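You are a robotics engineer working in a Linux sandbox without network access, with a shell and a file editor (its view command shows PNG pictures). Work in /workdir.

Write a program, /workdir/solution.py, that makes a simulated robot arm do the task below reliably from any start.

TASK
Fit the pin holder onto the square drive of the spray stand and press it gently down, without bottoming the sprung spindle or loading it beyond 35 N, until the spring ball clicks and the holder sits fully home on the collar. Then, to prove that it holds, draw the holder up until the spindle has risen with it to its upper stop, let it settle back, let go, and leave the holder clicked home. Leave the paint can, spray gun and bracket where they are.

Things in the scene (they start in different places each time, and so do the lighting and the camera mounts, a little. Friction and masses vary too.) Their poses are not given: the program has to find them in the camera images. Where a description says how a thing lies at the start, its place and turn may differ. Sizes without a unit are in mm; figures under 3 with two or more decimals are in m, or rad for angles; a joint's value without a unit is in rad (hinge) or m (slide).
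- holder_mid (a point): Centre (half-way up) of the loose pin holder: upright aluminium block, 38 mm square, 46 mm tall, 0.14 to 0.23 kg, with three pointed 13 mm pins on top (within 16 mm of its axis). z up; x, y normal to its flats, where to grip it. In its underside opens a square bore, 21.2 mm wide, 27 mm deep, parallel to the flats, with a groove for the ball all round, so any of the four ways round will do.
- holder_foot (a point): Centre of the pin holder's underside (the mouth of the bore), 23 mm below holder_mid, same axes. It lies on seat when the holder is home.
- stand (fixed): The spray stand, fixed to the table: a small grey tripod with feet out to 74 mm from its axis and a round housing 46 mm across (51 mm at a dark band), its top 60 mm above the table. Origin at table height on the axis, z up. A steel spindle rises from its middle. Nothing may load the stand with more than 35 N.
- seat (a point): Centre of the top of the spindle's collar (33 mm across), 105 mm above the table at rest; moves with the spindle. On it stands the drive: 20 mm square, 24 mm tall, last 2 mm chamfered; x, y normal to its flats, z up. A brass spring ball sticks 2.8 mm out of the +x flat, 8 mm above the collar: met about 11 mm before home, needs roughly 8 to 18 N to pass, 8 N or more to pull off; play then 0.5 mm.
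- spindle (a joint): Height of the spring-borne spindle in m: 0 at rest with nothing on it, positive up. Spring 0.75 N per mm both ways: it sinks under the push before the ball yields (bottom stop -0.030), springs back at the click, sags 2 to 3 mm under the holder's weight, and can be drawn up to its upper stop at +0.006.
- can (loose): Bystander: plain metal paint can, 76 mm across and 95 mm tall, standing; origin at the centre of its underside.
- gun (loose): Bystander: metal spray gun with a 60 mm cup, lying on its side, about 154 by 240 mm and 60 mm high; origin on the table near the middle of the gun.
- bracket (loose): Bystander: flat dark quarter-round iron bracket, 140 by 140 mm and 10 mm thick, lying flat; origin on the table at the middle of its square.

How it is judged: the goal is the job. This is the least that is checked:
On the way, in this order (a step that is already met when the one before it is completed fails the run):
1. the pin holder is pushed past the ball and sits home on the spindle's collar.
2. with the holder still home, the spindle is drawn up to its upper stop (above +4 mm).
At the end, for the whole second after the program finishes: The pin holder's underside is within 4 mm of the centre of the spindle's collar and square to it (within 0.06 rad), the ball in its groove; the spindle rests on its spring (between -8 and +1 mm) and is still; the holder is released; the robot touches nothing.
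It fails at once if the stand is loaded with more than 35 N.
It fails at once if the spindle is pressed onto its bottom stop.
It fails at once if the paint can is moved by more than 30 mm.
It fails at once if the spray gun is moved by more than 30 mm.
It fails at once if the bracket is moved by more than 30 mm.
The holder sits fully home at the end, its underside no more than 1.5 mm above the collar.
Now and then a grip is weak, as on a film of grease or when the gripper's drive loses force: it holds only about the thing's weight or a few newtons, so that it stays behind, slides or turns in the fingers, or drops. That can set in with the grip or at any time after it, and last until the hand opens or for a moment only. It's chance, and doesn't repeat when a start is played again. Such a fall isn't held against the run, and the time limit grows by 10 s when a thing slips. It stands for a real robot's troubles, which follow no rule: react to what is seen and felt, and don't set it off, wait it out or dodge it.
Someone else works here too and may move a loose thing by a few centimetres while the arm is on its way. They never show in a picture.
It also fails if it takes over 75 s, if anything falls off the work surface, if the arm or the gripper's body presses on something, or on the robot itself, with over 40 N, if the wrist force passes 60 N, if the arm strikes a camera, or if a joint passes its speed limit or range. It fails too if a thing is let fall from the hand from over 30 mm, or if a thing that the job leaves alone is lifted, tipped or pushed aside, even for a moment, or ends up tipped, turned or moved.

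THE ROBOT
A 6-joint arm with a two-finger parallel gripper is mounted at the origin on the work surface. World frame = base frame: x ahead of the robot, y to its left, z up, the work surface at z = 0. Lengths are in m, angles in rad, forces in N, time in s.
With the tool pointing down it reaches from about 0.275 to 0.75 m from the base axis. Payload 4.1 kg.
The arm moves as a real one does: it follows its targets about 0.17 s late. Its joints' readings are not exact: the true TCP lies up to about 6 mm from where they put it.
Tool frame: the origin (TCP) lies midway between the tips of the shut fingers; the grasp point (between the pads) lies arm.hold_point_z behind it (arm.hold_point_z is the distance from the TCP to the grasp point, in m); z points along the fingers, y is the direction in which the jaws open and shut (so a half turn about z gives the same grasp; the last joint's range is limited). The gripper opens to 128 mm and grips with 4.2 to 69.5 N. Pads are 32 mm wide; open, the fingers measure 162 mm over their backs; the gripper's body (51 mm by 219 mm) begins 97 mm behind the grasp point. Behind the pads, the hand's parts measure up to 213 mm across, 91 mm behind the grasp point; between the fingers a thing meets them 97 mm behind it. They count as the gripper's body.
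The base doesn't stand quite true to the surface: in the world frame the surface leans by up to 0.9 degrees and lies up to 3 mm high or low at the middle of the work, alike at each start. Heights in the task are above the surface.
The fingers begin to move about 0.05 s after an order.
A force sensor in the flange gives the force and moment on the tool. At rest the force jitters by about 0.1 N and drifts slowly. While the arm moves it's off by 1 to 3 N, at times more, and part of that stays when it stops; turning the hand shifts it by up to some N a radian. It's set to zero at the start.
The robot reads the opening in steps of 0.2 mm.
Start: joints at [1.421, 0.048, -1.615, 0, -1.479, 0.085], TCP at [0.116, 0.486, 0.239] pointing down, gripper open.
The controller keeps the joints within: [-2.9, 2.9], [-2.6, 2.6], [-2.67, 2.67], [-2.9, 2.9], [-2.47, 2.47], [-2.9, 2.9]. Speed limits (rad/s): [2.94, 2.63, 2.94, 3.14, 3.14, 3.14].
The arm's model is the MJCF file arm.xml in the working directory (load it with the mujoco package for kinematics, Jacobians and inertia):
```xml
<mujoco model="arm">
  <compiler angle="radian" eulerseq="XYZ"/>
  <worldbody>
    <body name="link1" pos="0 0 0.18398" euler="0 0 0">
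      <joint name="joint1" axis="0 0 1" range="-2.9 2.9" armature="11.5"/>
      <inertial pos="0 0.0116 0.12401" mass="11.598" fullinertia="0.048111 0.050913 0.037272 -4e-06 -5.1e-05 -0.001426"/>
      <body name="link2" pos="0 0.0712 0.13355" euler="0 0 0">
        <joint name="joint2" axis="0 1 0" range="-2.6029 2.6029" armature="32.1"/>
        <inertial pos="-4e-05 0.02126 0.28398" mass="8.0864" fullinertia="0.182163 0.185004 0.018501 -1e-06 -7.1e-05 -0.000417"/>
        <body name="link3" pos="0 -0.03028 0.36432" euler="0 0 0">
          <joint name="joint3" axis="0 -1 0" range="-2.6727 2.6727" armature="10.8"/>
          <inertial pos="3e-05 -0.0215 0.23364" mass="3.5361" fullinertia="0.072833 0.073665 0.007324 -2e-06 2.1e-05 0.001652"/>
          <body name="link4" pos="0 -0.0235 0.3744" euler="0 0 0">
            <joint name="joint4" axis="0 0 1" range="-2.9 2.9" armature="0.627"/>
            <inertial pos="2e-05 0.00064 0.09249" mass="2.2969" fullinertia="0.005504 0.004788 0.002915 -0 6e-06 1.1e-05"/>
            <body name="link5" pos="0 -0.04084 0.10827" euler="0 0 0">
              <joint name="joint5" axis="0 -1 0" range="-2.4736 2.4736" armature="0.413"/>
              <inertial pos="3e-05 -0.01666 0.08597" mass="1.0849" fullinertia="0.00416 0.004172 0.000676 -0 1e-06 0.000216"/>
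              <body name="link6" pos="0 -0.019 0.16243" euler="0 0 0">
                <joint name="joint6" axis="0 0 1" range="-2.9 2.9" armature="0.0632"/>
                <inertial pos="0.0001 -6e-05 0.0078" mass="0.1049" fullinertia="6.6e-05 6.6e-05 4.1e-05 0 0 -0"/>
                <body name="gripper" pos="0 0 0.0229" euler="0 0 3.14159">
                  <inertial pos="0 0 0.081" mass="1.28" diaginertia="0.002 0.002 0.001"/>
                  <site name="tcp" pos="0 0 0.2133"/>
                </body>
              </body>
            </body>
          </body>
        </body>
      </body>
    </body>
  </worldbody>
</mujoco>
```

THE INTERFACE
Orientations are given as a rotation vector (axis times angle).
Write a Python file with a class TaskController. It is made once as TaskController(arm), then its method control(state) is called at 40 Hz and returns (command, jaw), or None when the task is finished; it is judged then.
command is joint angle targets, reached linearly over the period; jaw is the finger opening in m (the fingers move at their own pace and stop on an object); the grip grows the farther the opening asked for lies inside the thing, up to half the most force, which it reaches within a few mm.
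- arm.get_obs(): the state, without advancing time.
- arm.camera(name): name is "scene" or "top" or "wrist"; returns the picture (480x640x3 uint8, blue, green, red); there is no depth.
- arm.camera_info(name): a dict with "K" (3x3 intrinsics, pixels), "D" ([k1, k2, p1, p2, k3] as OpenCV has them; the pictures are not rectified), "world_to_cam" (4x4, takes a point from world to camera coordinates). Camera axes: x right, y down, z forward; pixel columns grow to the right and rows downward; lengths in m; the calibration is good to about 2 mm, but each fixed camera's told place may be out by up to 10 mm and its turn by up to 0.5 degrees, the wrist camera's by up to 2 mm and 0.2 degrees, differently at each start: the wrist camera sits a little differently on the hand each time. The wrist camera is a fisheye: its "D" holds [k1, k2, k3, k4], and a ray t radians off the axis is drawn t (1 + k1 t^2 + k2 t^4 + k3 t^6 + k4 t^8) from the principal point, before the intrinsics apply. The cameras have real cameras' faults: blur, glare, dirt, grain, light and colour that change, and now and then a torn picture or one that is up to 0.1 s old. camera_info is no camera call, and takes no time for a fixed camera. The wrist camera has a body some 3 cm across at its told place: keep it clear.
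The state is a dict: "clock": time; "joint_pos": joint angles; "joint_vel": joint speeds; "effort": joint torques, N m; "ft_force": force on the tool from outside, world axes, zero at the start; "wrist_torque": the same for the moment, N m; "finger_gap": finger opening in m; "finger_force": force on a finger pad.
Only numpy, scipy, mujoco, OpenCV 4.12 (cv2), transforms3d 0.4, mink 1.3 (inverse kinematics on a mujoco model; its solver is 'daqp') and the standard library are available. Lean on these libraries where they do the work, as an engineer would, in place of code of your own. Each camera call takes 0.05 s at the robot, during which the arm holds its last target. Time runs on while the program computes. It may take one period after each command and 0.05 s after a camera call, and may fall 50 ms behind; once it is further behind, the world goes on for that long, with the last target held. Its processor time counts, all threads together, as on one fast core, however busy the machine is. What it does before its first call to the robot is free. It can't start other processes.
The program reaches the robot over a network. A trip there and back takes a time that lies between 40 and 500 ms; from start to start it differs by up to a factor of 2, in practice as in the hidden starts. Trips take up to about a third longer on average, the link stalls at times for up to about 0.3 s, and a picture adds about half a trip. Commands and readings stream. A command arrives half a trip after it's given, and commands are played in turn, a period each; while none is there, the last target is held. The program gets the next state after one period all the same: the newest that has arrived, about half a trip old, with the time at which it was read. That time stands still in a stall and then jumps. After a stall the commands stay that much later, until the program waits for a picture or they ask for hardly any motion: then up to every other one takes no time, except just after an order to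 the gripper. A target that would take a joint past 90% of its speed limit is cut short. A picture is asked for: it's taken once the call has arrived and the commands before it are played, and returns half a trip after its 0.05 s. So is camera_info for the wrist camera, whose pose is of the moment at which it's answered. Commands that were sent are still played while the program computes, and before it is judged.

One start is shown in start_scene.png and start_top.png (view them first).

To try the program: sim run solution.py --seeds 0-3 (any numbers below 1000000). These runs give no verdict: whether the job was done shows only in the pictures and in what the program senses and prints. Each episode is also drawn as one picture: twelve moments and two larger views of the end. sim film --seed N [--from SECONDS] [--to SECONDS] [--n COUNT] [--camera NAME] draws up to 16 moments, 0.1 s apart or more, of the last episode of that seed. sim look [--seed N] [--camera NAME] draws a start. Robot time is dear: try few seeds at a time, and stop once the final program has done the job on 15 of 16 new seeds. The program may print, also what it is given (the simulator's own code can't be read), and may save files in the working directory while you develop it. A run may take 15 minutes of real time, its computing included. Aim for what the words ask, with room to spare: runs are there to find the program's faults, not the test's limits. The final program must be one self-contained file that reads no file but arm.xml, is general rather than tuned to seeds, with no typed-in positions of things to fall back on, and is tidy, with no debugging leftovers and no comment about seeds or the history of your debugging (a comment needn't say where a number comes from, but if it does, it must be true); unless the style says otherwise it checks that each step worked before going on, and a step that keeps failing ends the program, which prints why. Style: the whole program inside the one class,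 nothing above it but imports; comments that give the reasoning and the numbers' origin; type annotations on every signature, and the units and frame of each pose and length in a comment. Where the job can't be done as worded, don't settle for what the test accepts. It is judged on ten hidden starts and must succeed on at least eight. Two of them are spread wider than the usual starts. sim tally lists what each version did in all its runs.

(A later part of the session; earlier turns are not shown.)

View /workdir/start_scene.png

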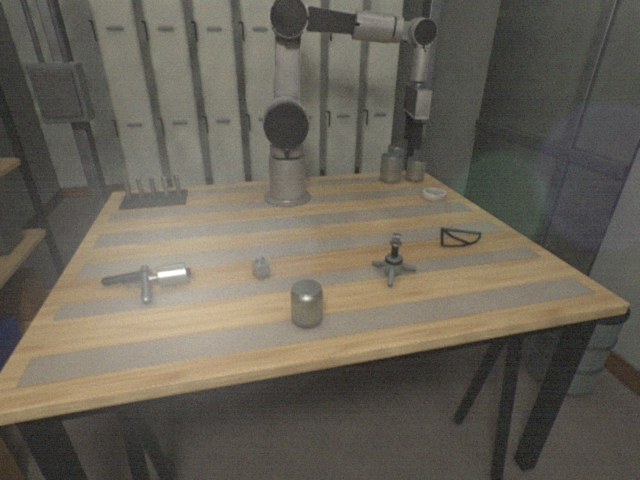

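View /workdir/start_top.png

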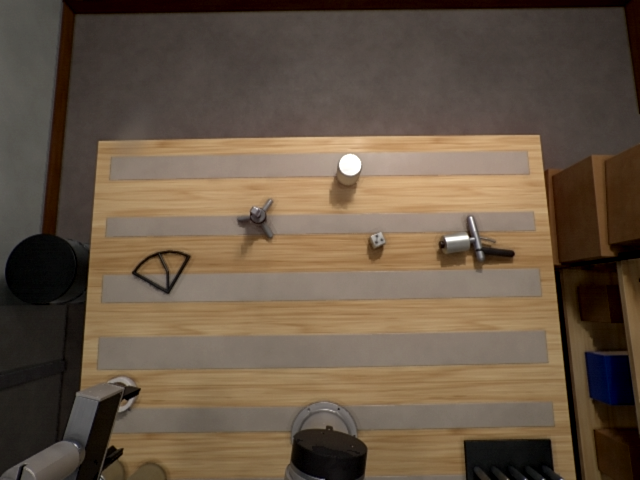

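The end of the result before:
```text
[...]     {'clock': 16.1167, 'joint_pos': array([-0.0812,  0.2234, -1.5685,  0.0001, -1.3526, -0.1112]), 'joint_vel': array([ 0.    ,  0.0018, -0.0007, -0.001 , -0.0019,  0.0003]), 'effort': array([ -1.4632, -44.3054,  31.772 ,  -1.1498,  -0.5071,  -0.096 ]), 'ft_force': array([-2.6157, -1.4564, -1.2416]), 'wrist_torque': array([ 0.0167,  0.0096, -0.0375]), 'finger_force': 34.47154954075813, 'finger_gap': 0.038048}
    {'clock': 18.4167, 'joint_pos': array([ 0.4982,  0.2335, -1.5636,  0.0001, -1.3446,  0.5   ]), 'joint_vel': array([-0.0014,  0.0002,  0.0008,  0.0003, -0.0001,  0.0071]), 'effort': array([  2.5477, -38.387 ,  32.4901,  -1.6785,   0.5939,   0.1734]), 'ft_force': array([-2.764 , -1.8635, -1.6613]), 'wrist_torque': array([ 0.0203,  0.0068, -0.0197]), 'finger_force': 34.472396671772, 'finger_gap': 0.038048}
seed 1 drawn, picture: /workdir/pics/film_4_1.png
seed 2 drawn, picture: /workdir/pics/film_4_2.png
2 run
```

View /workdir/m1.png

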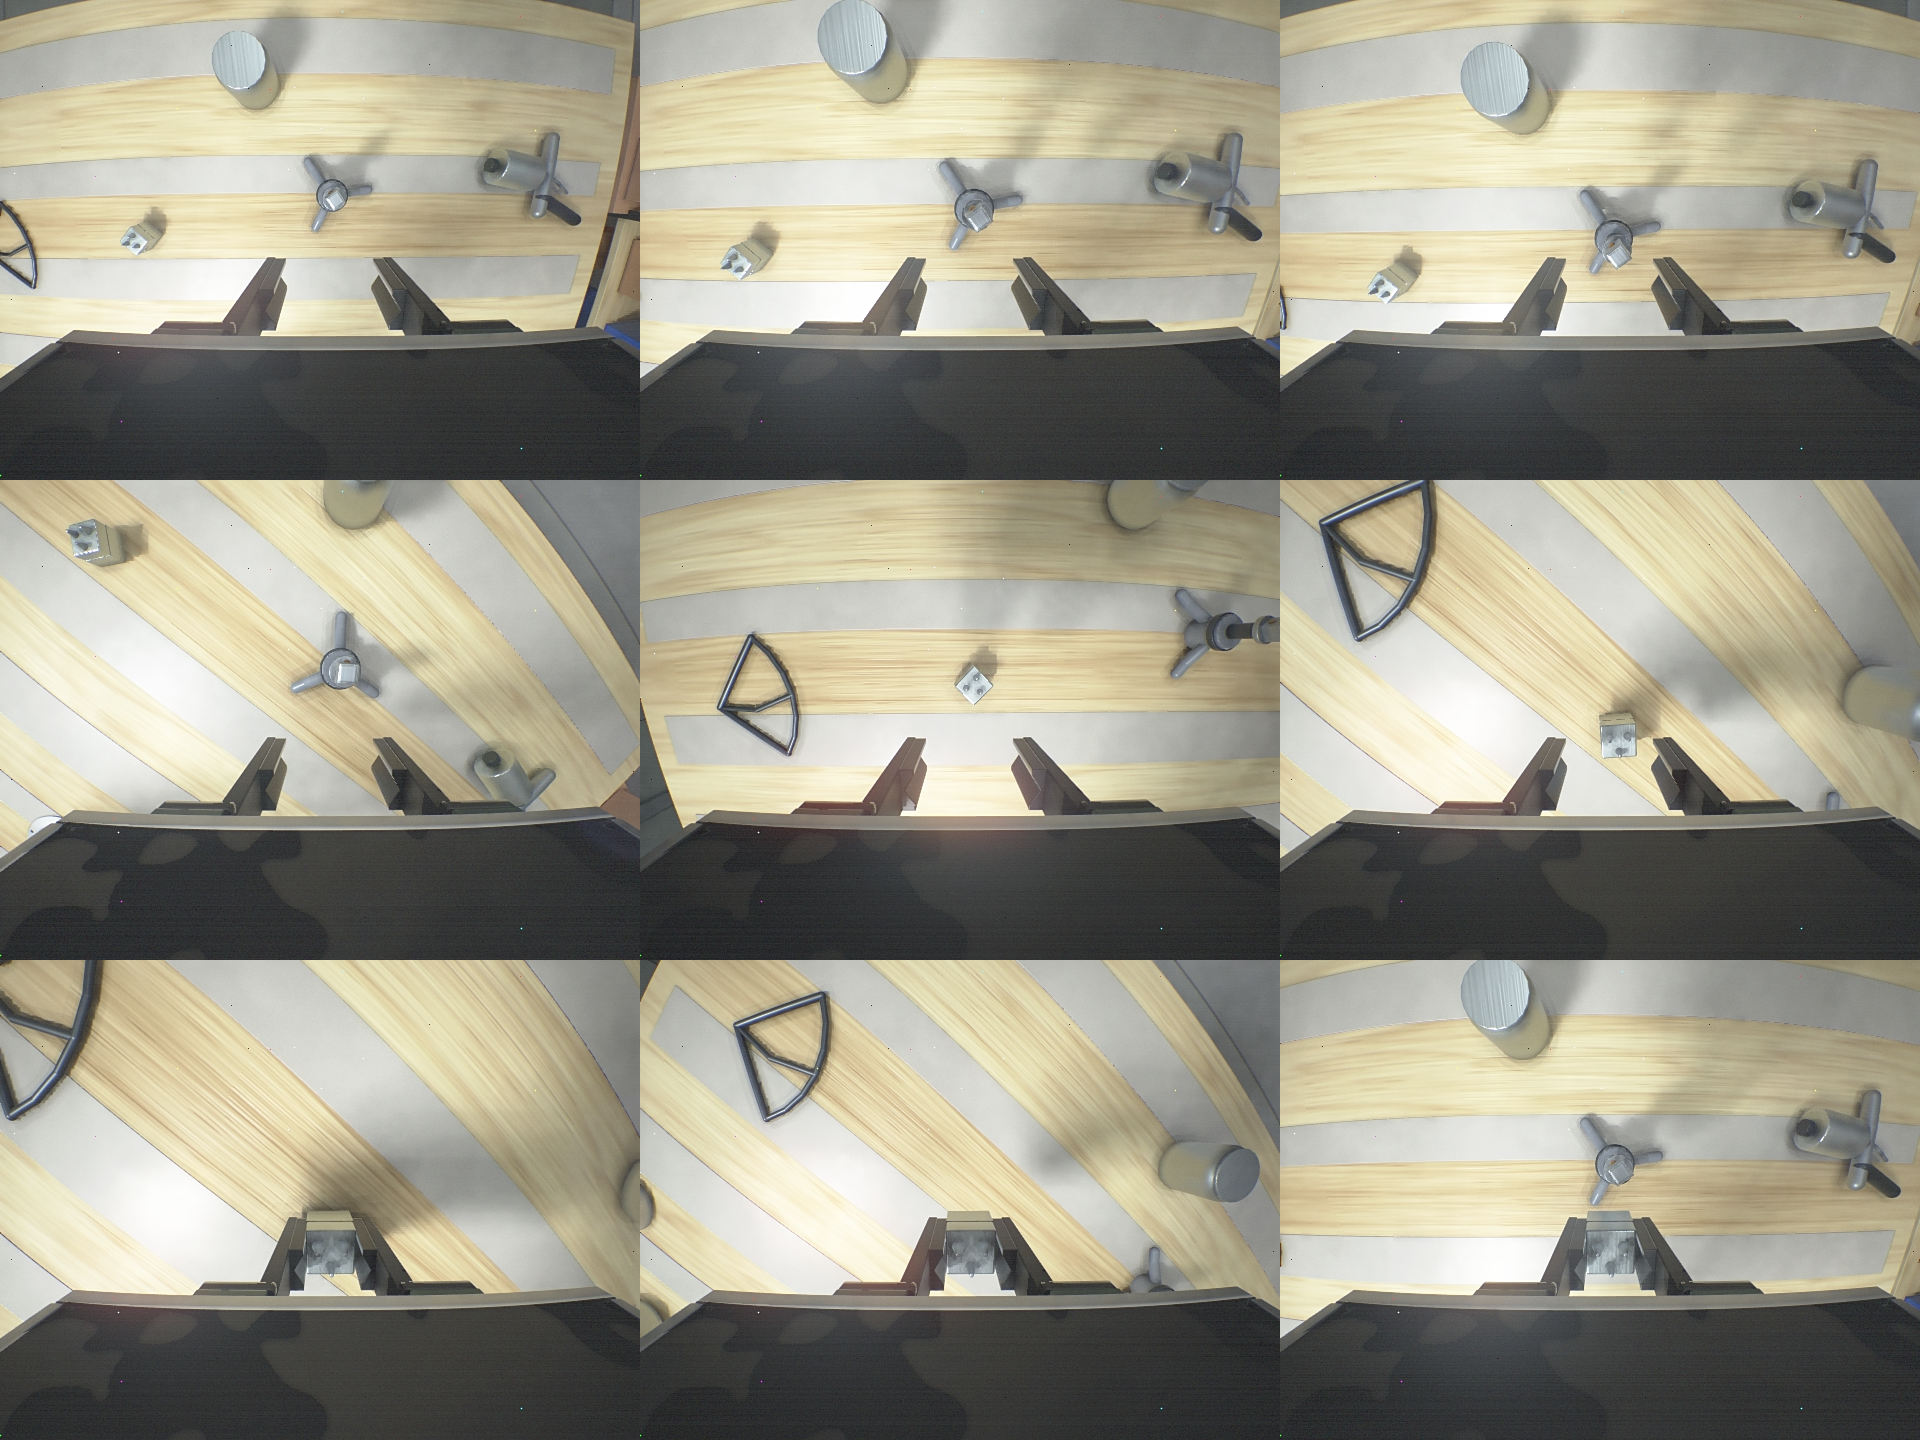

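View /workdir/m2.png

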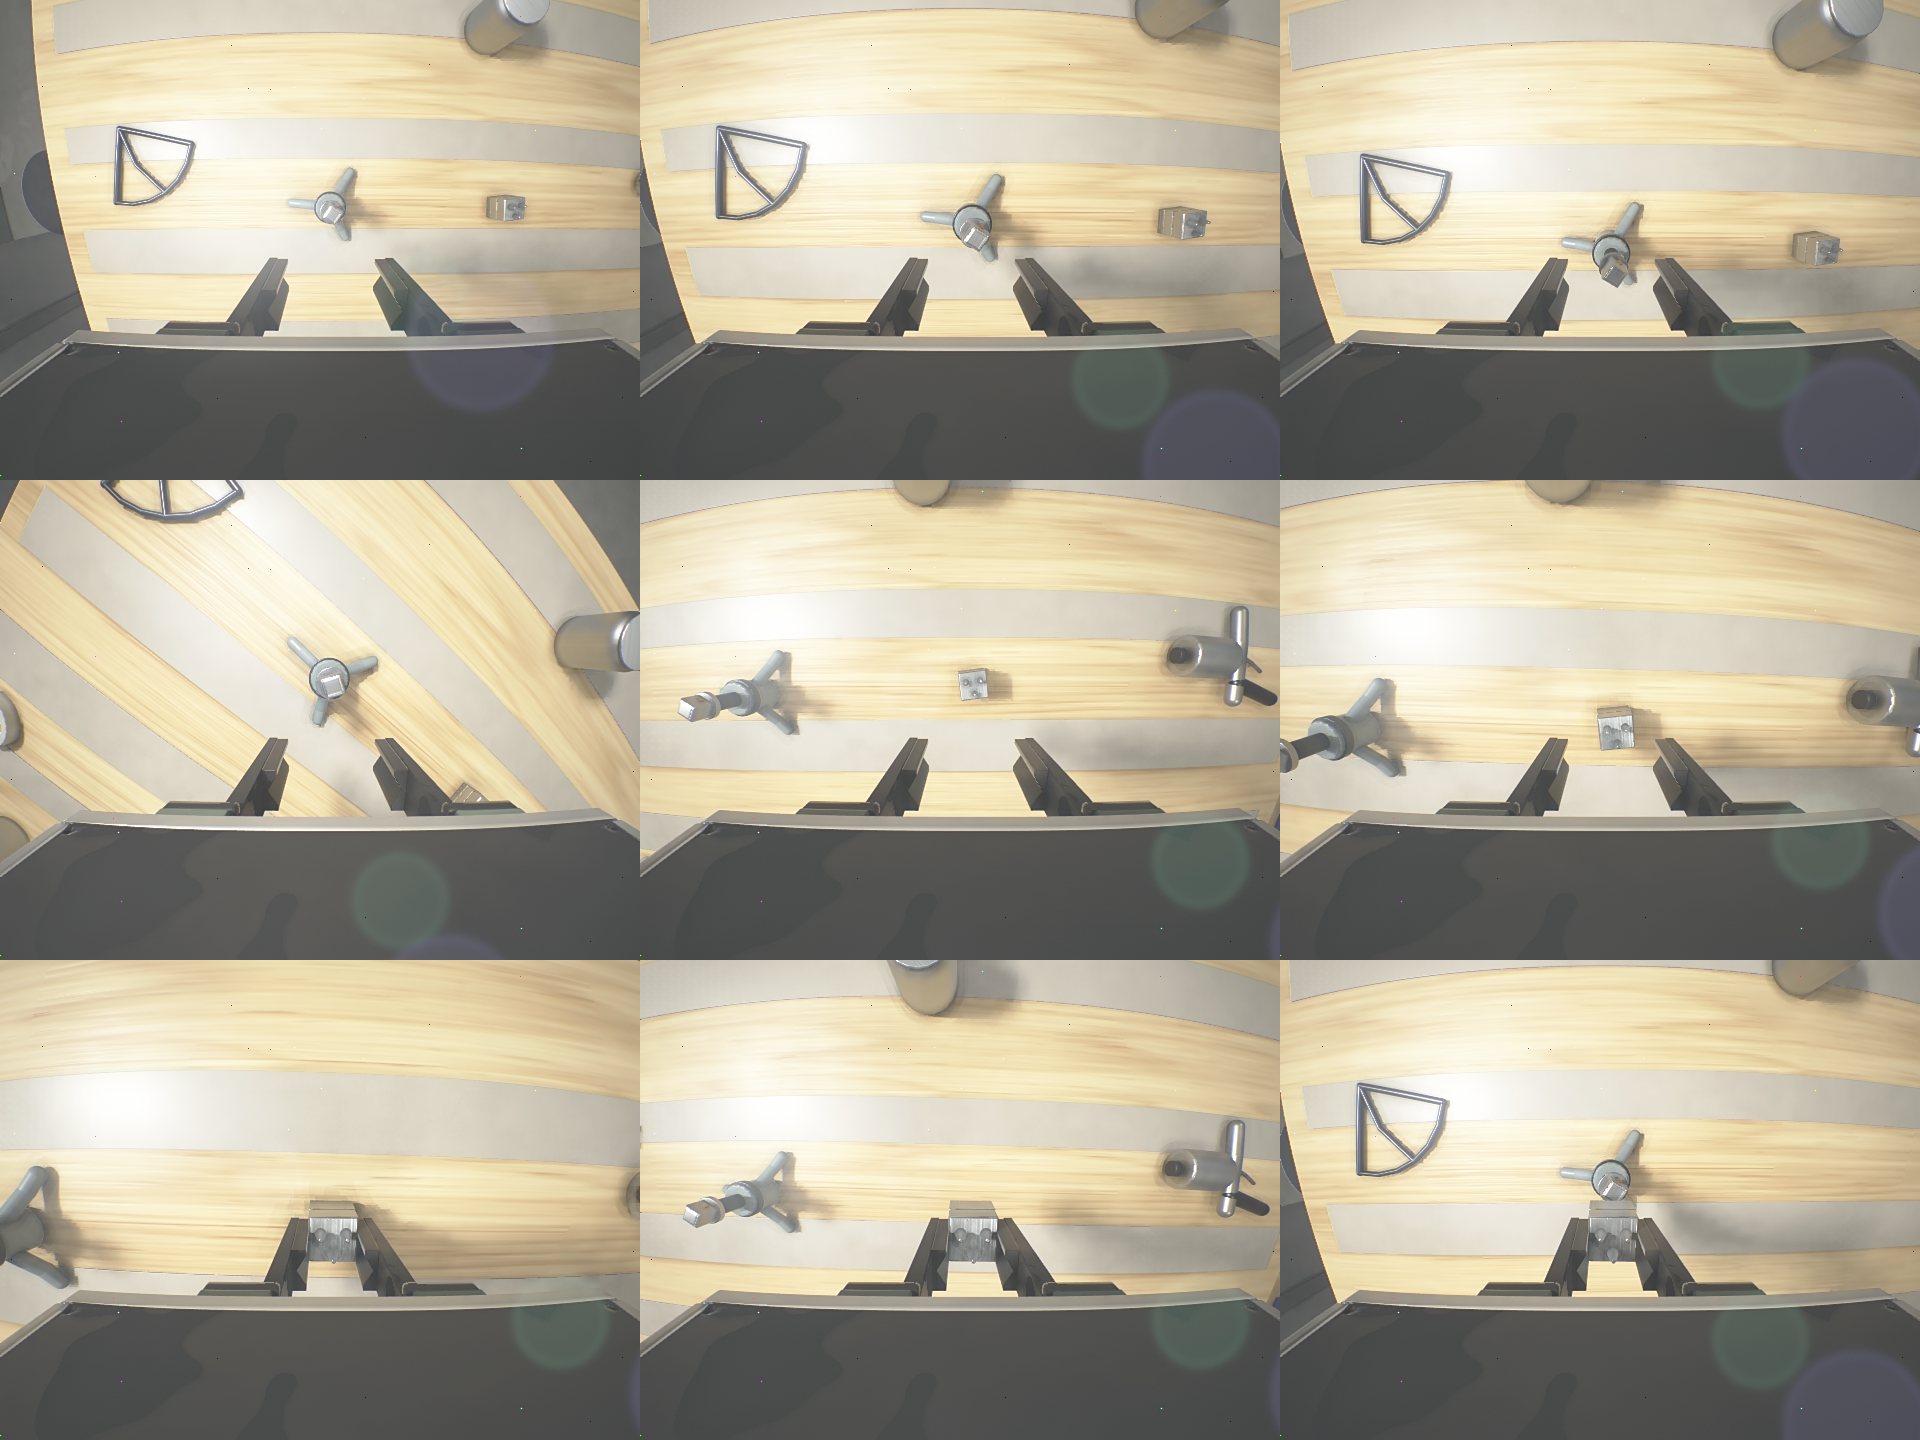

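```bash
cd /workdir; python -c "
import pickle,cv2,numpy as np
C={1:[(0,333,195),(1,335,205),(2,335,238),(3,340,185),(5,338,250),(9,333,200),(9,330,285),(6,330,285)],2:[(0,330,205),(1,333,222),(2,333,250),(3,330,200),(5,335,248),(9,331,218),(9,332,275),(4,335,205)]}
im=[]
for k in (1,2):
    D,L=pickle.load(open(f'd/w{k}.pkl','rb'))
    for i,x,y in C[k]: im.append(cv2.resize(D[i][1][y-48:y+48,x-48:x+48],None,fx=5,fy=5,interpolation=cv2.INTER_CUBIC))
cv2.imwrite('m.png',np.vstack([np.hstack(im[i:i+4]) for i in (0,4,8,12)]))"
```

View /workdir/m.png

View /workdir/pics/film_4_2.png

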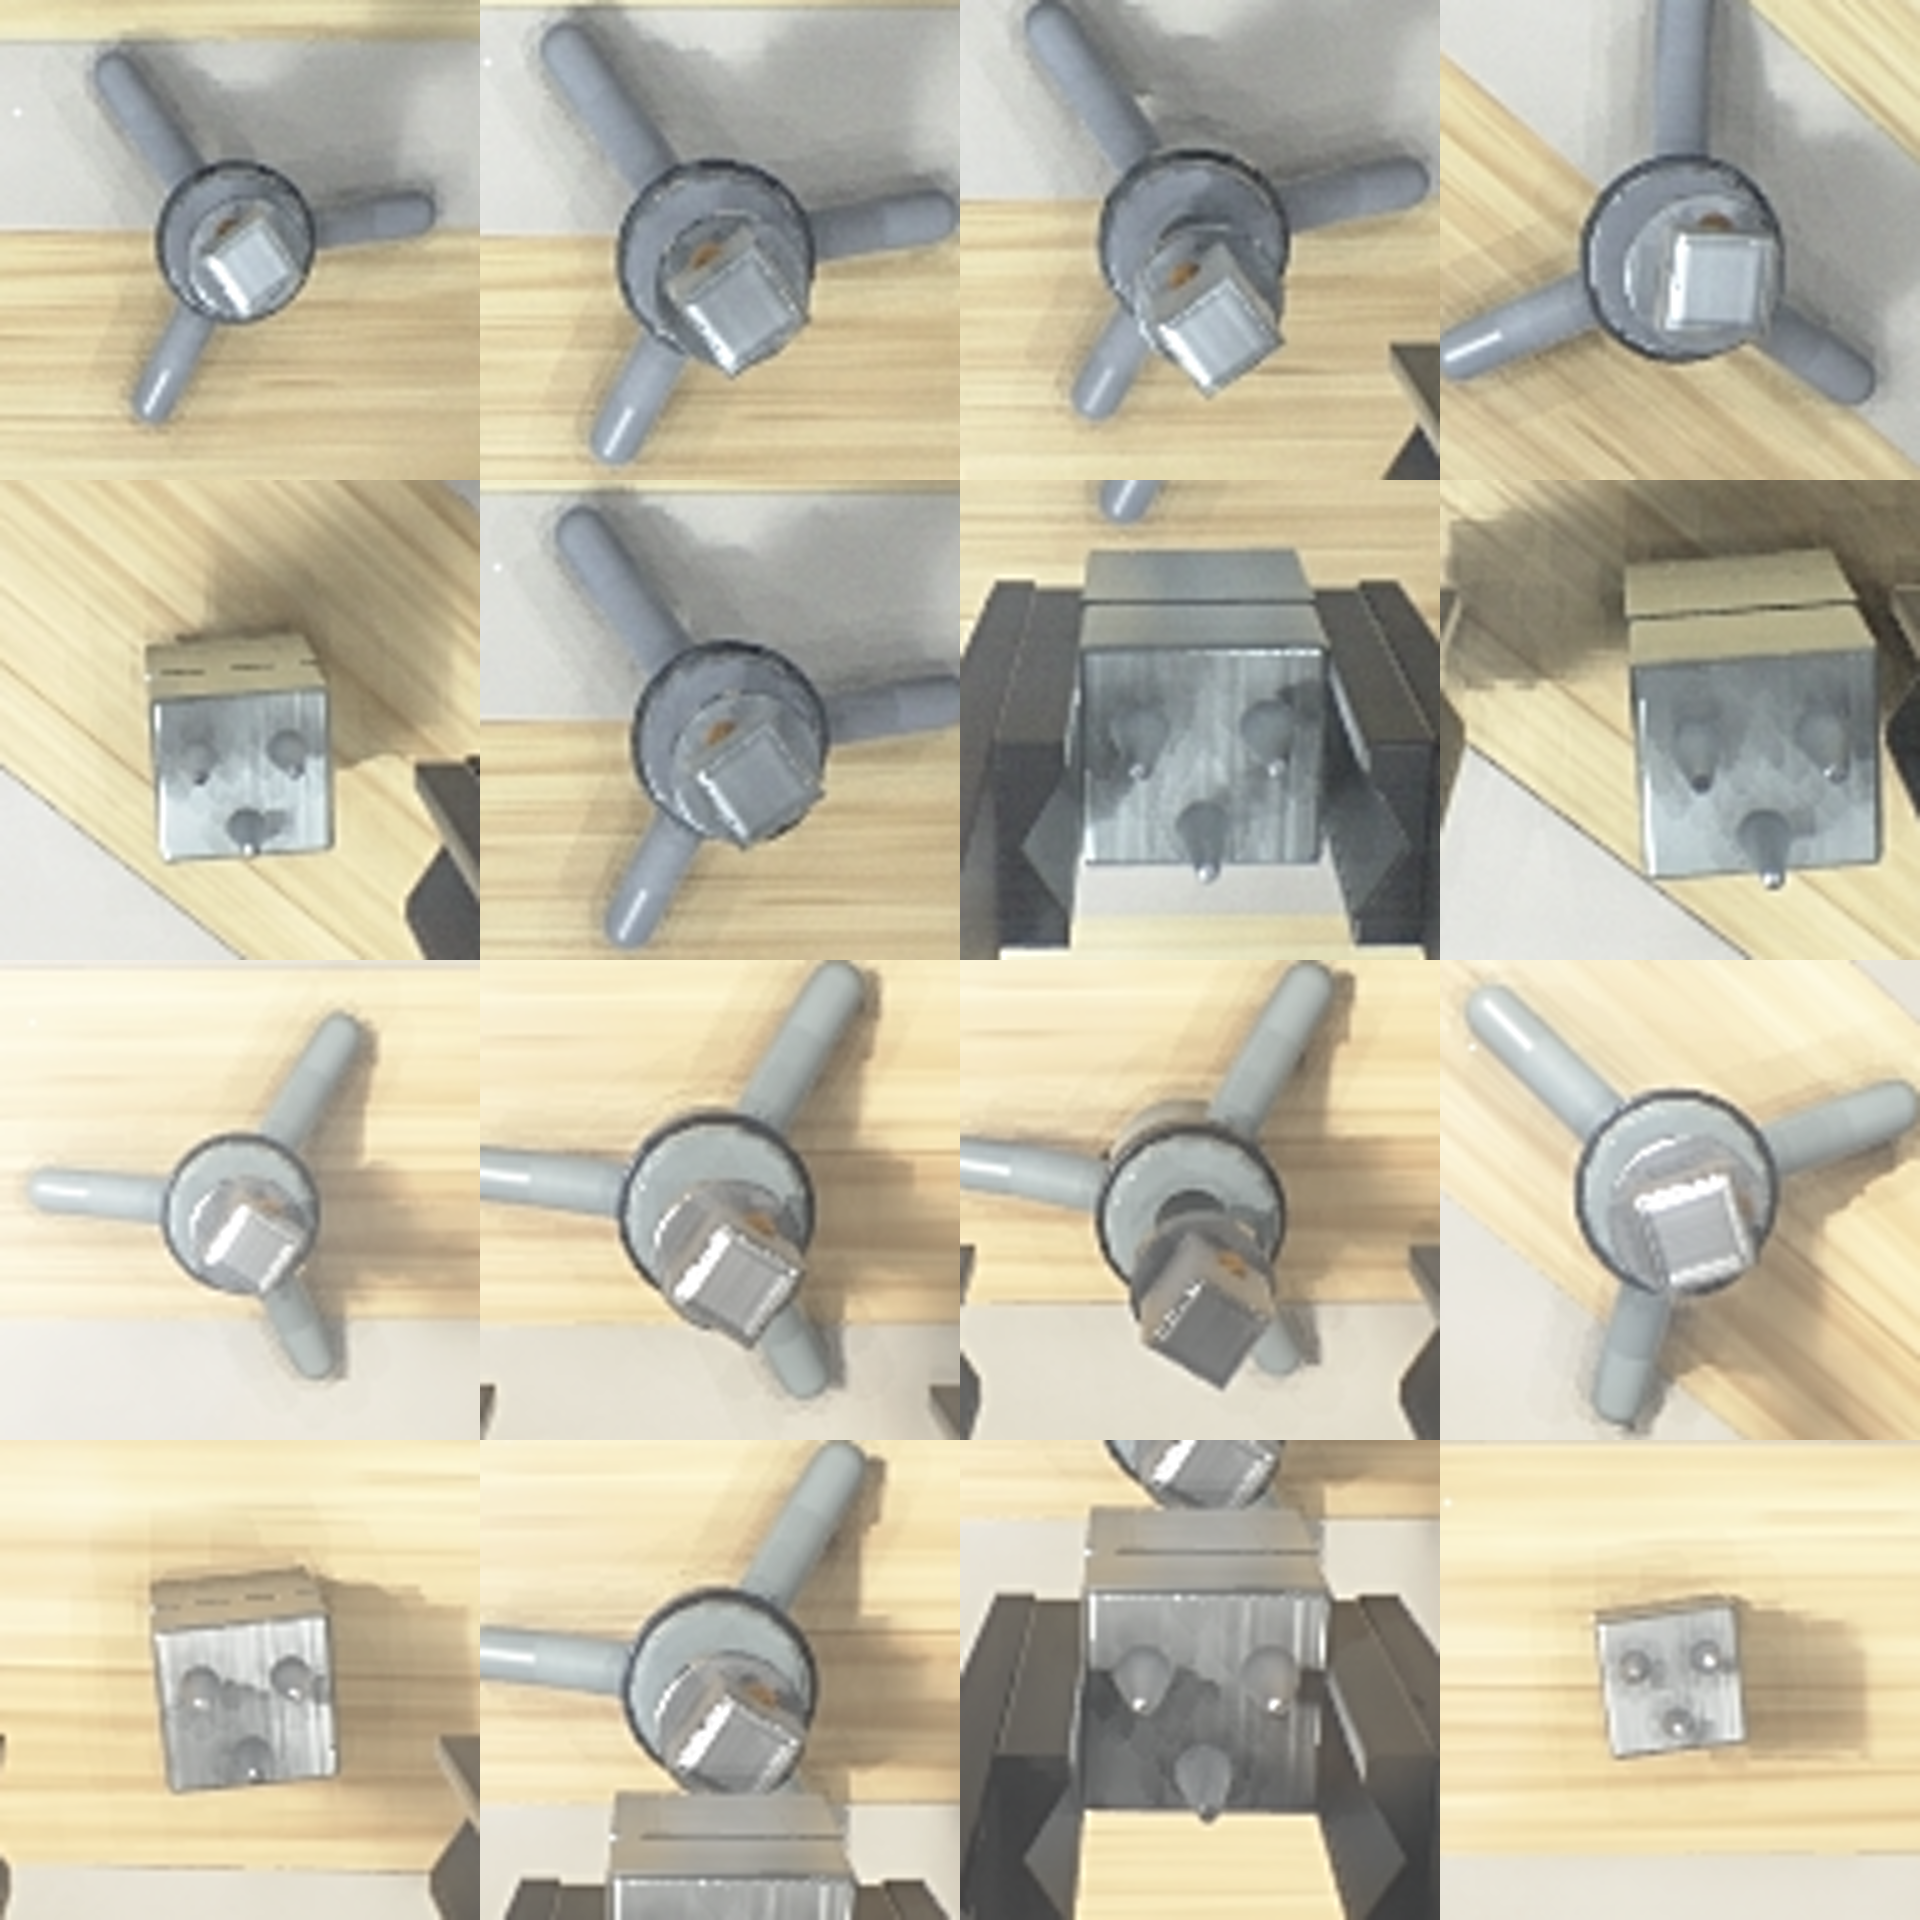

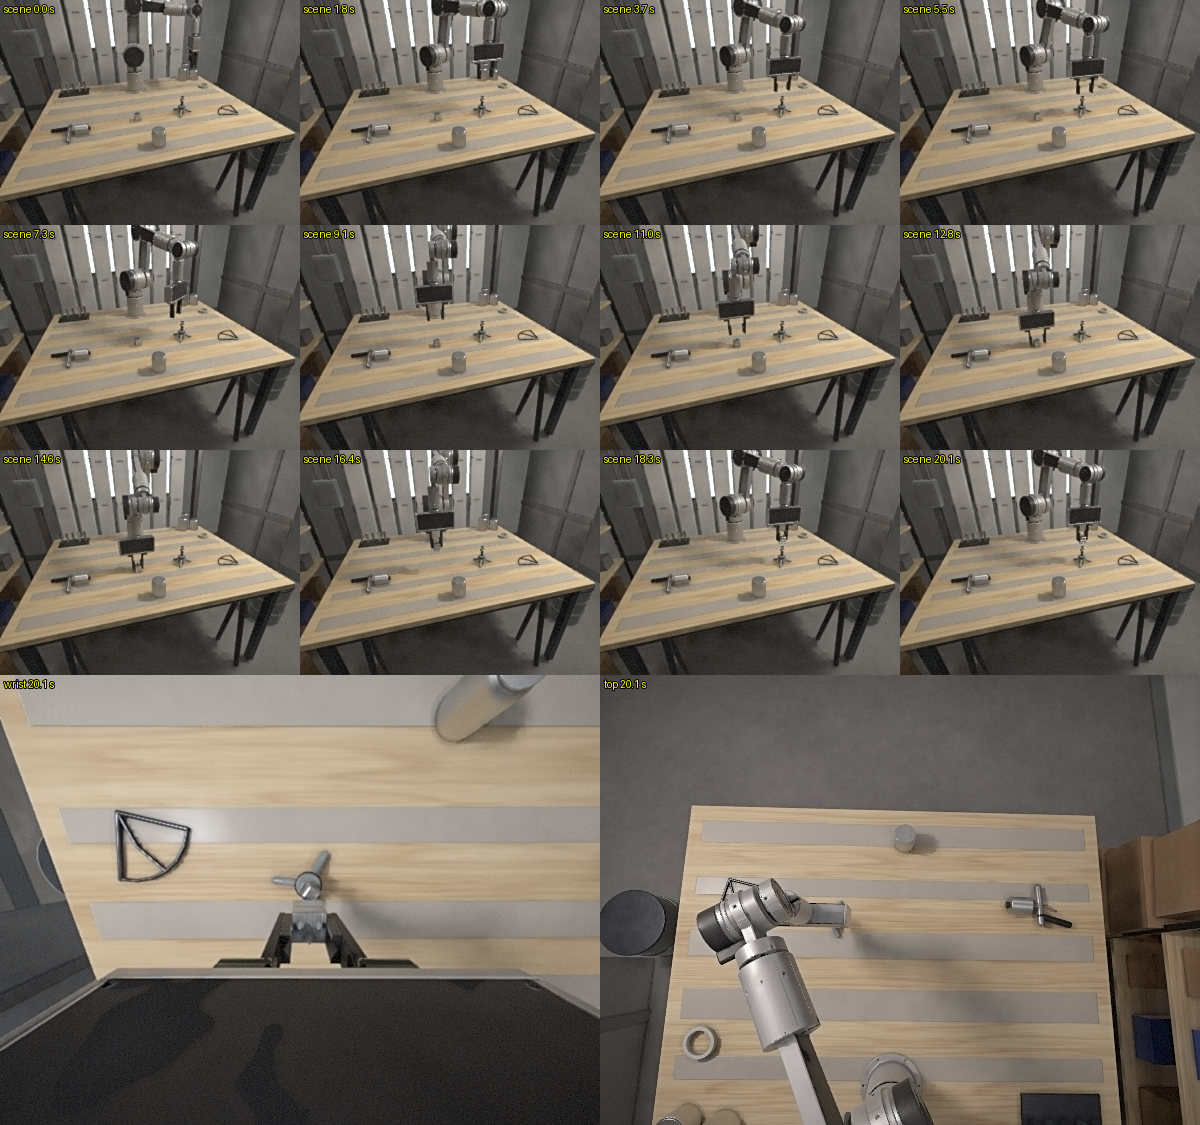

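```bash
cd /workdir; python -c "import matplotlib" ; cat > plot.py <<'E'
import cv2,numpy as np
def plot(t,panels,f='m.png',W=1800,H=260,marks=()):
    out=[];t=np.array(t)
    for name,Y in panels:
        Y=np.array(Y).reshape(len(t),-1);im=np.full((H,W,3),255,'u1');lo,hi=np.nanmin(Y),np.nanmax(Y)+1e-9
        X=lambda a:60+(a-t[0])/(t[-1]-t[0])*(W-70);V=lambda a:H-15-(a-lo)/(hi-lo)*(H-30)
        st=10**np.floor(np.log10((hi-lo)/2.5));st*=2 if (hi-lo)/st>12 else 1
        for v in np.arange(np.ceil(lo/st)*st,hi,st):cv2.line(im,(60,int(V(v))),(W,int(V(v))),(220,)*3);cv2.putText(im,f'{v:.3g}',(2,int(V(v))+4),0,.4,(0,0,0))
        for v in np.arange(np.ceil(t[0]),t[-1]):cv2.line(im,(int(X(v)),0),(int(X(v)),H),(220,)*3);cv2.putText(im,f'{v:.0f}',(int(X(v)),H-3),0,.4,(0,0,0))
        for k in range(Y.shape[1]):cv2.polylines(im,[np.c_[X(t),V(Y[:,k])].astype('i4')],False,[(0,0,220),(0,160,0),(220,0,0),(0,150,200),(200,0,200),(0,0,0)][k],1,cv2.LINE_AA)
        cv2.putText(im,name,(70,15),0,.55,(0,0,0));out.append(im)
    cv2.imwrite(f,np.vstack(out))
E
python -c "
import pickle,numpy as np
from plot import plot
D,L=pickle.load(open('d/w1.pkl','rb'))
g=lambda k:[l[0][k] for l in L]
plot(g('clock'),[('F',g('ft_force')),('M',g('wrist_torque')),('q',g('joint_pos')),('qerr',np.clip([l[1]-l[0]['joint_pos'] for l in L],-.003,.003)),('gap',g('finger_gap')),('ff',g('finger_force'))])"
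```

View /workdir/m.png

```text
Traceback (most recent call last):
  File "<string>", line 1, in <module>
    import matplotlib
ModuleNotFoundError: No module named 'matplotlib'
```

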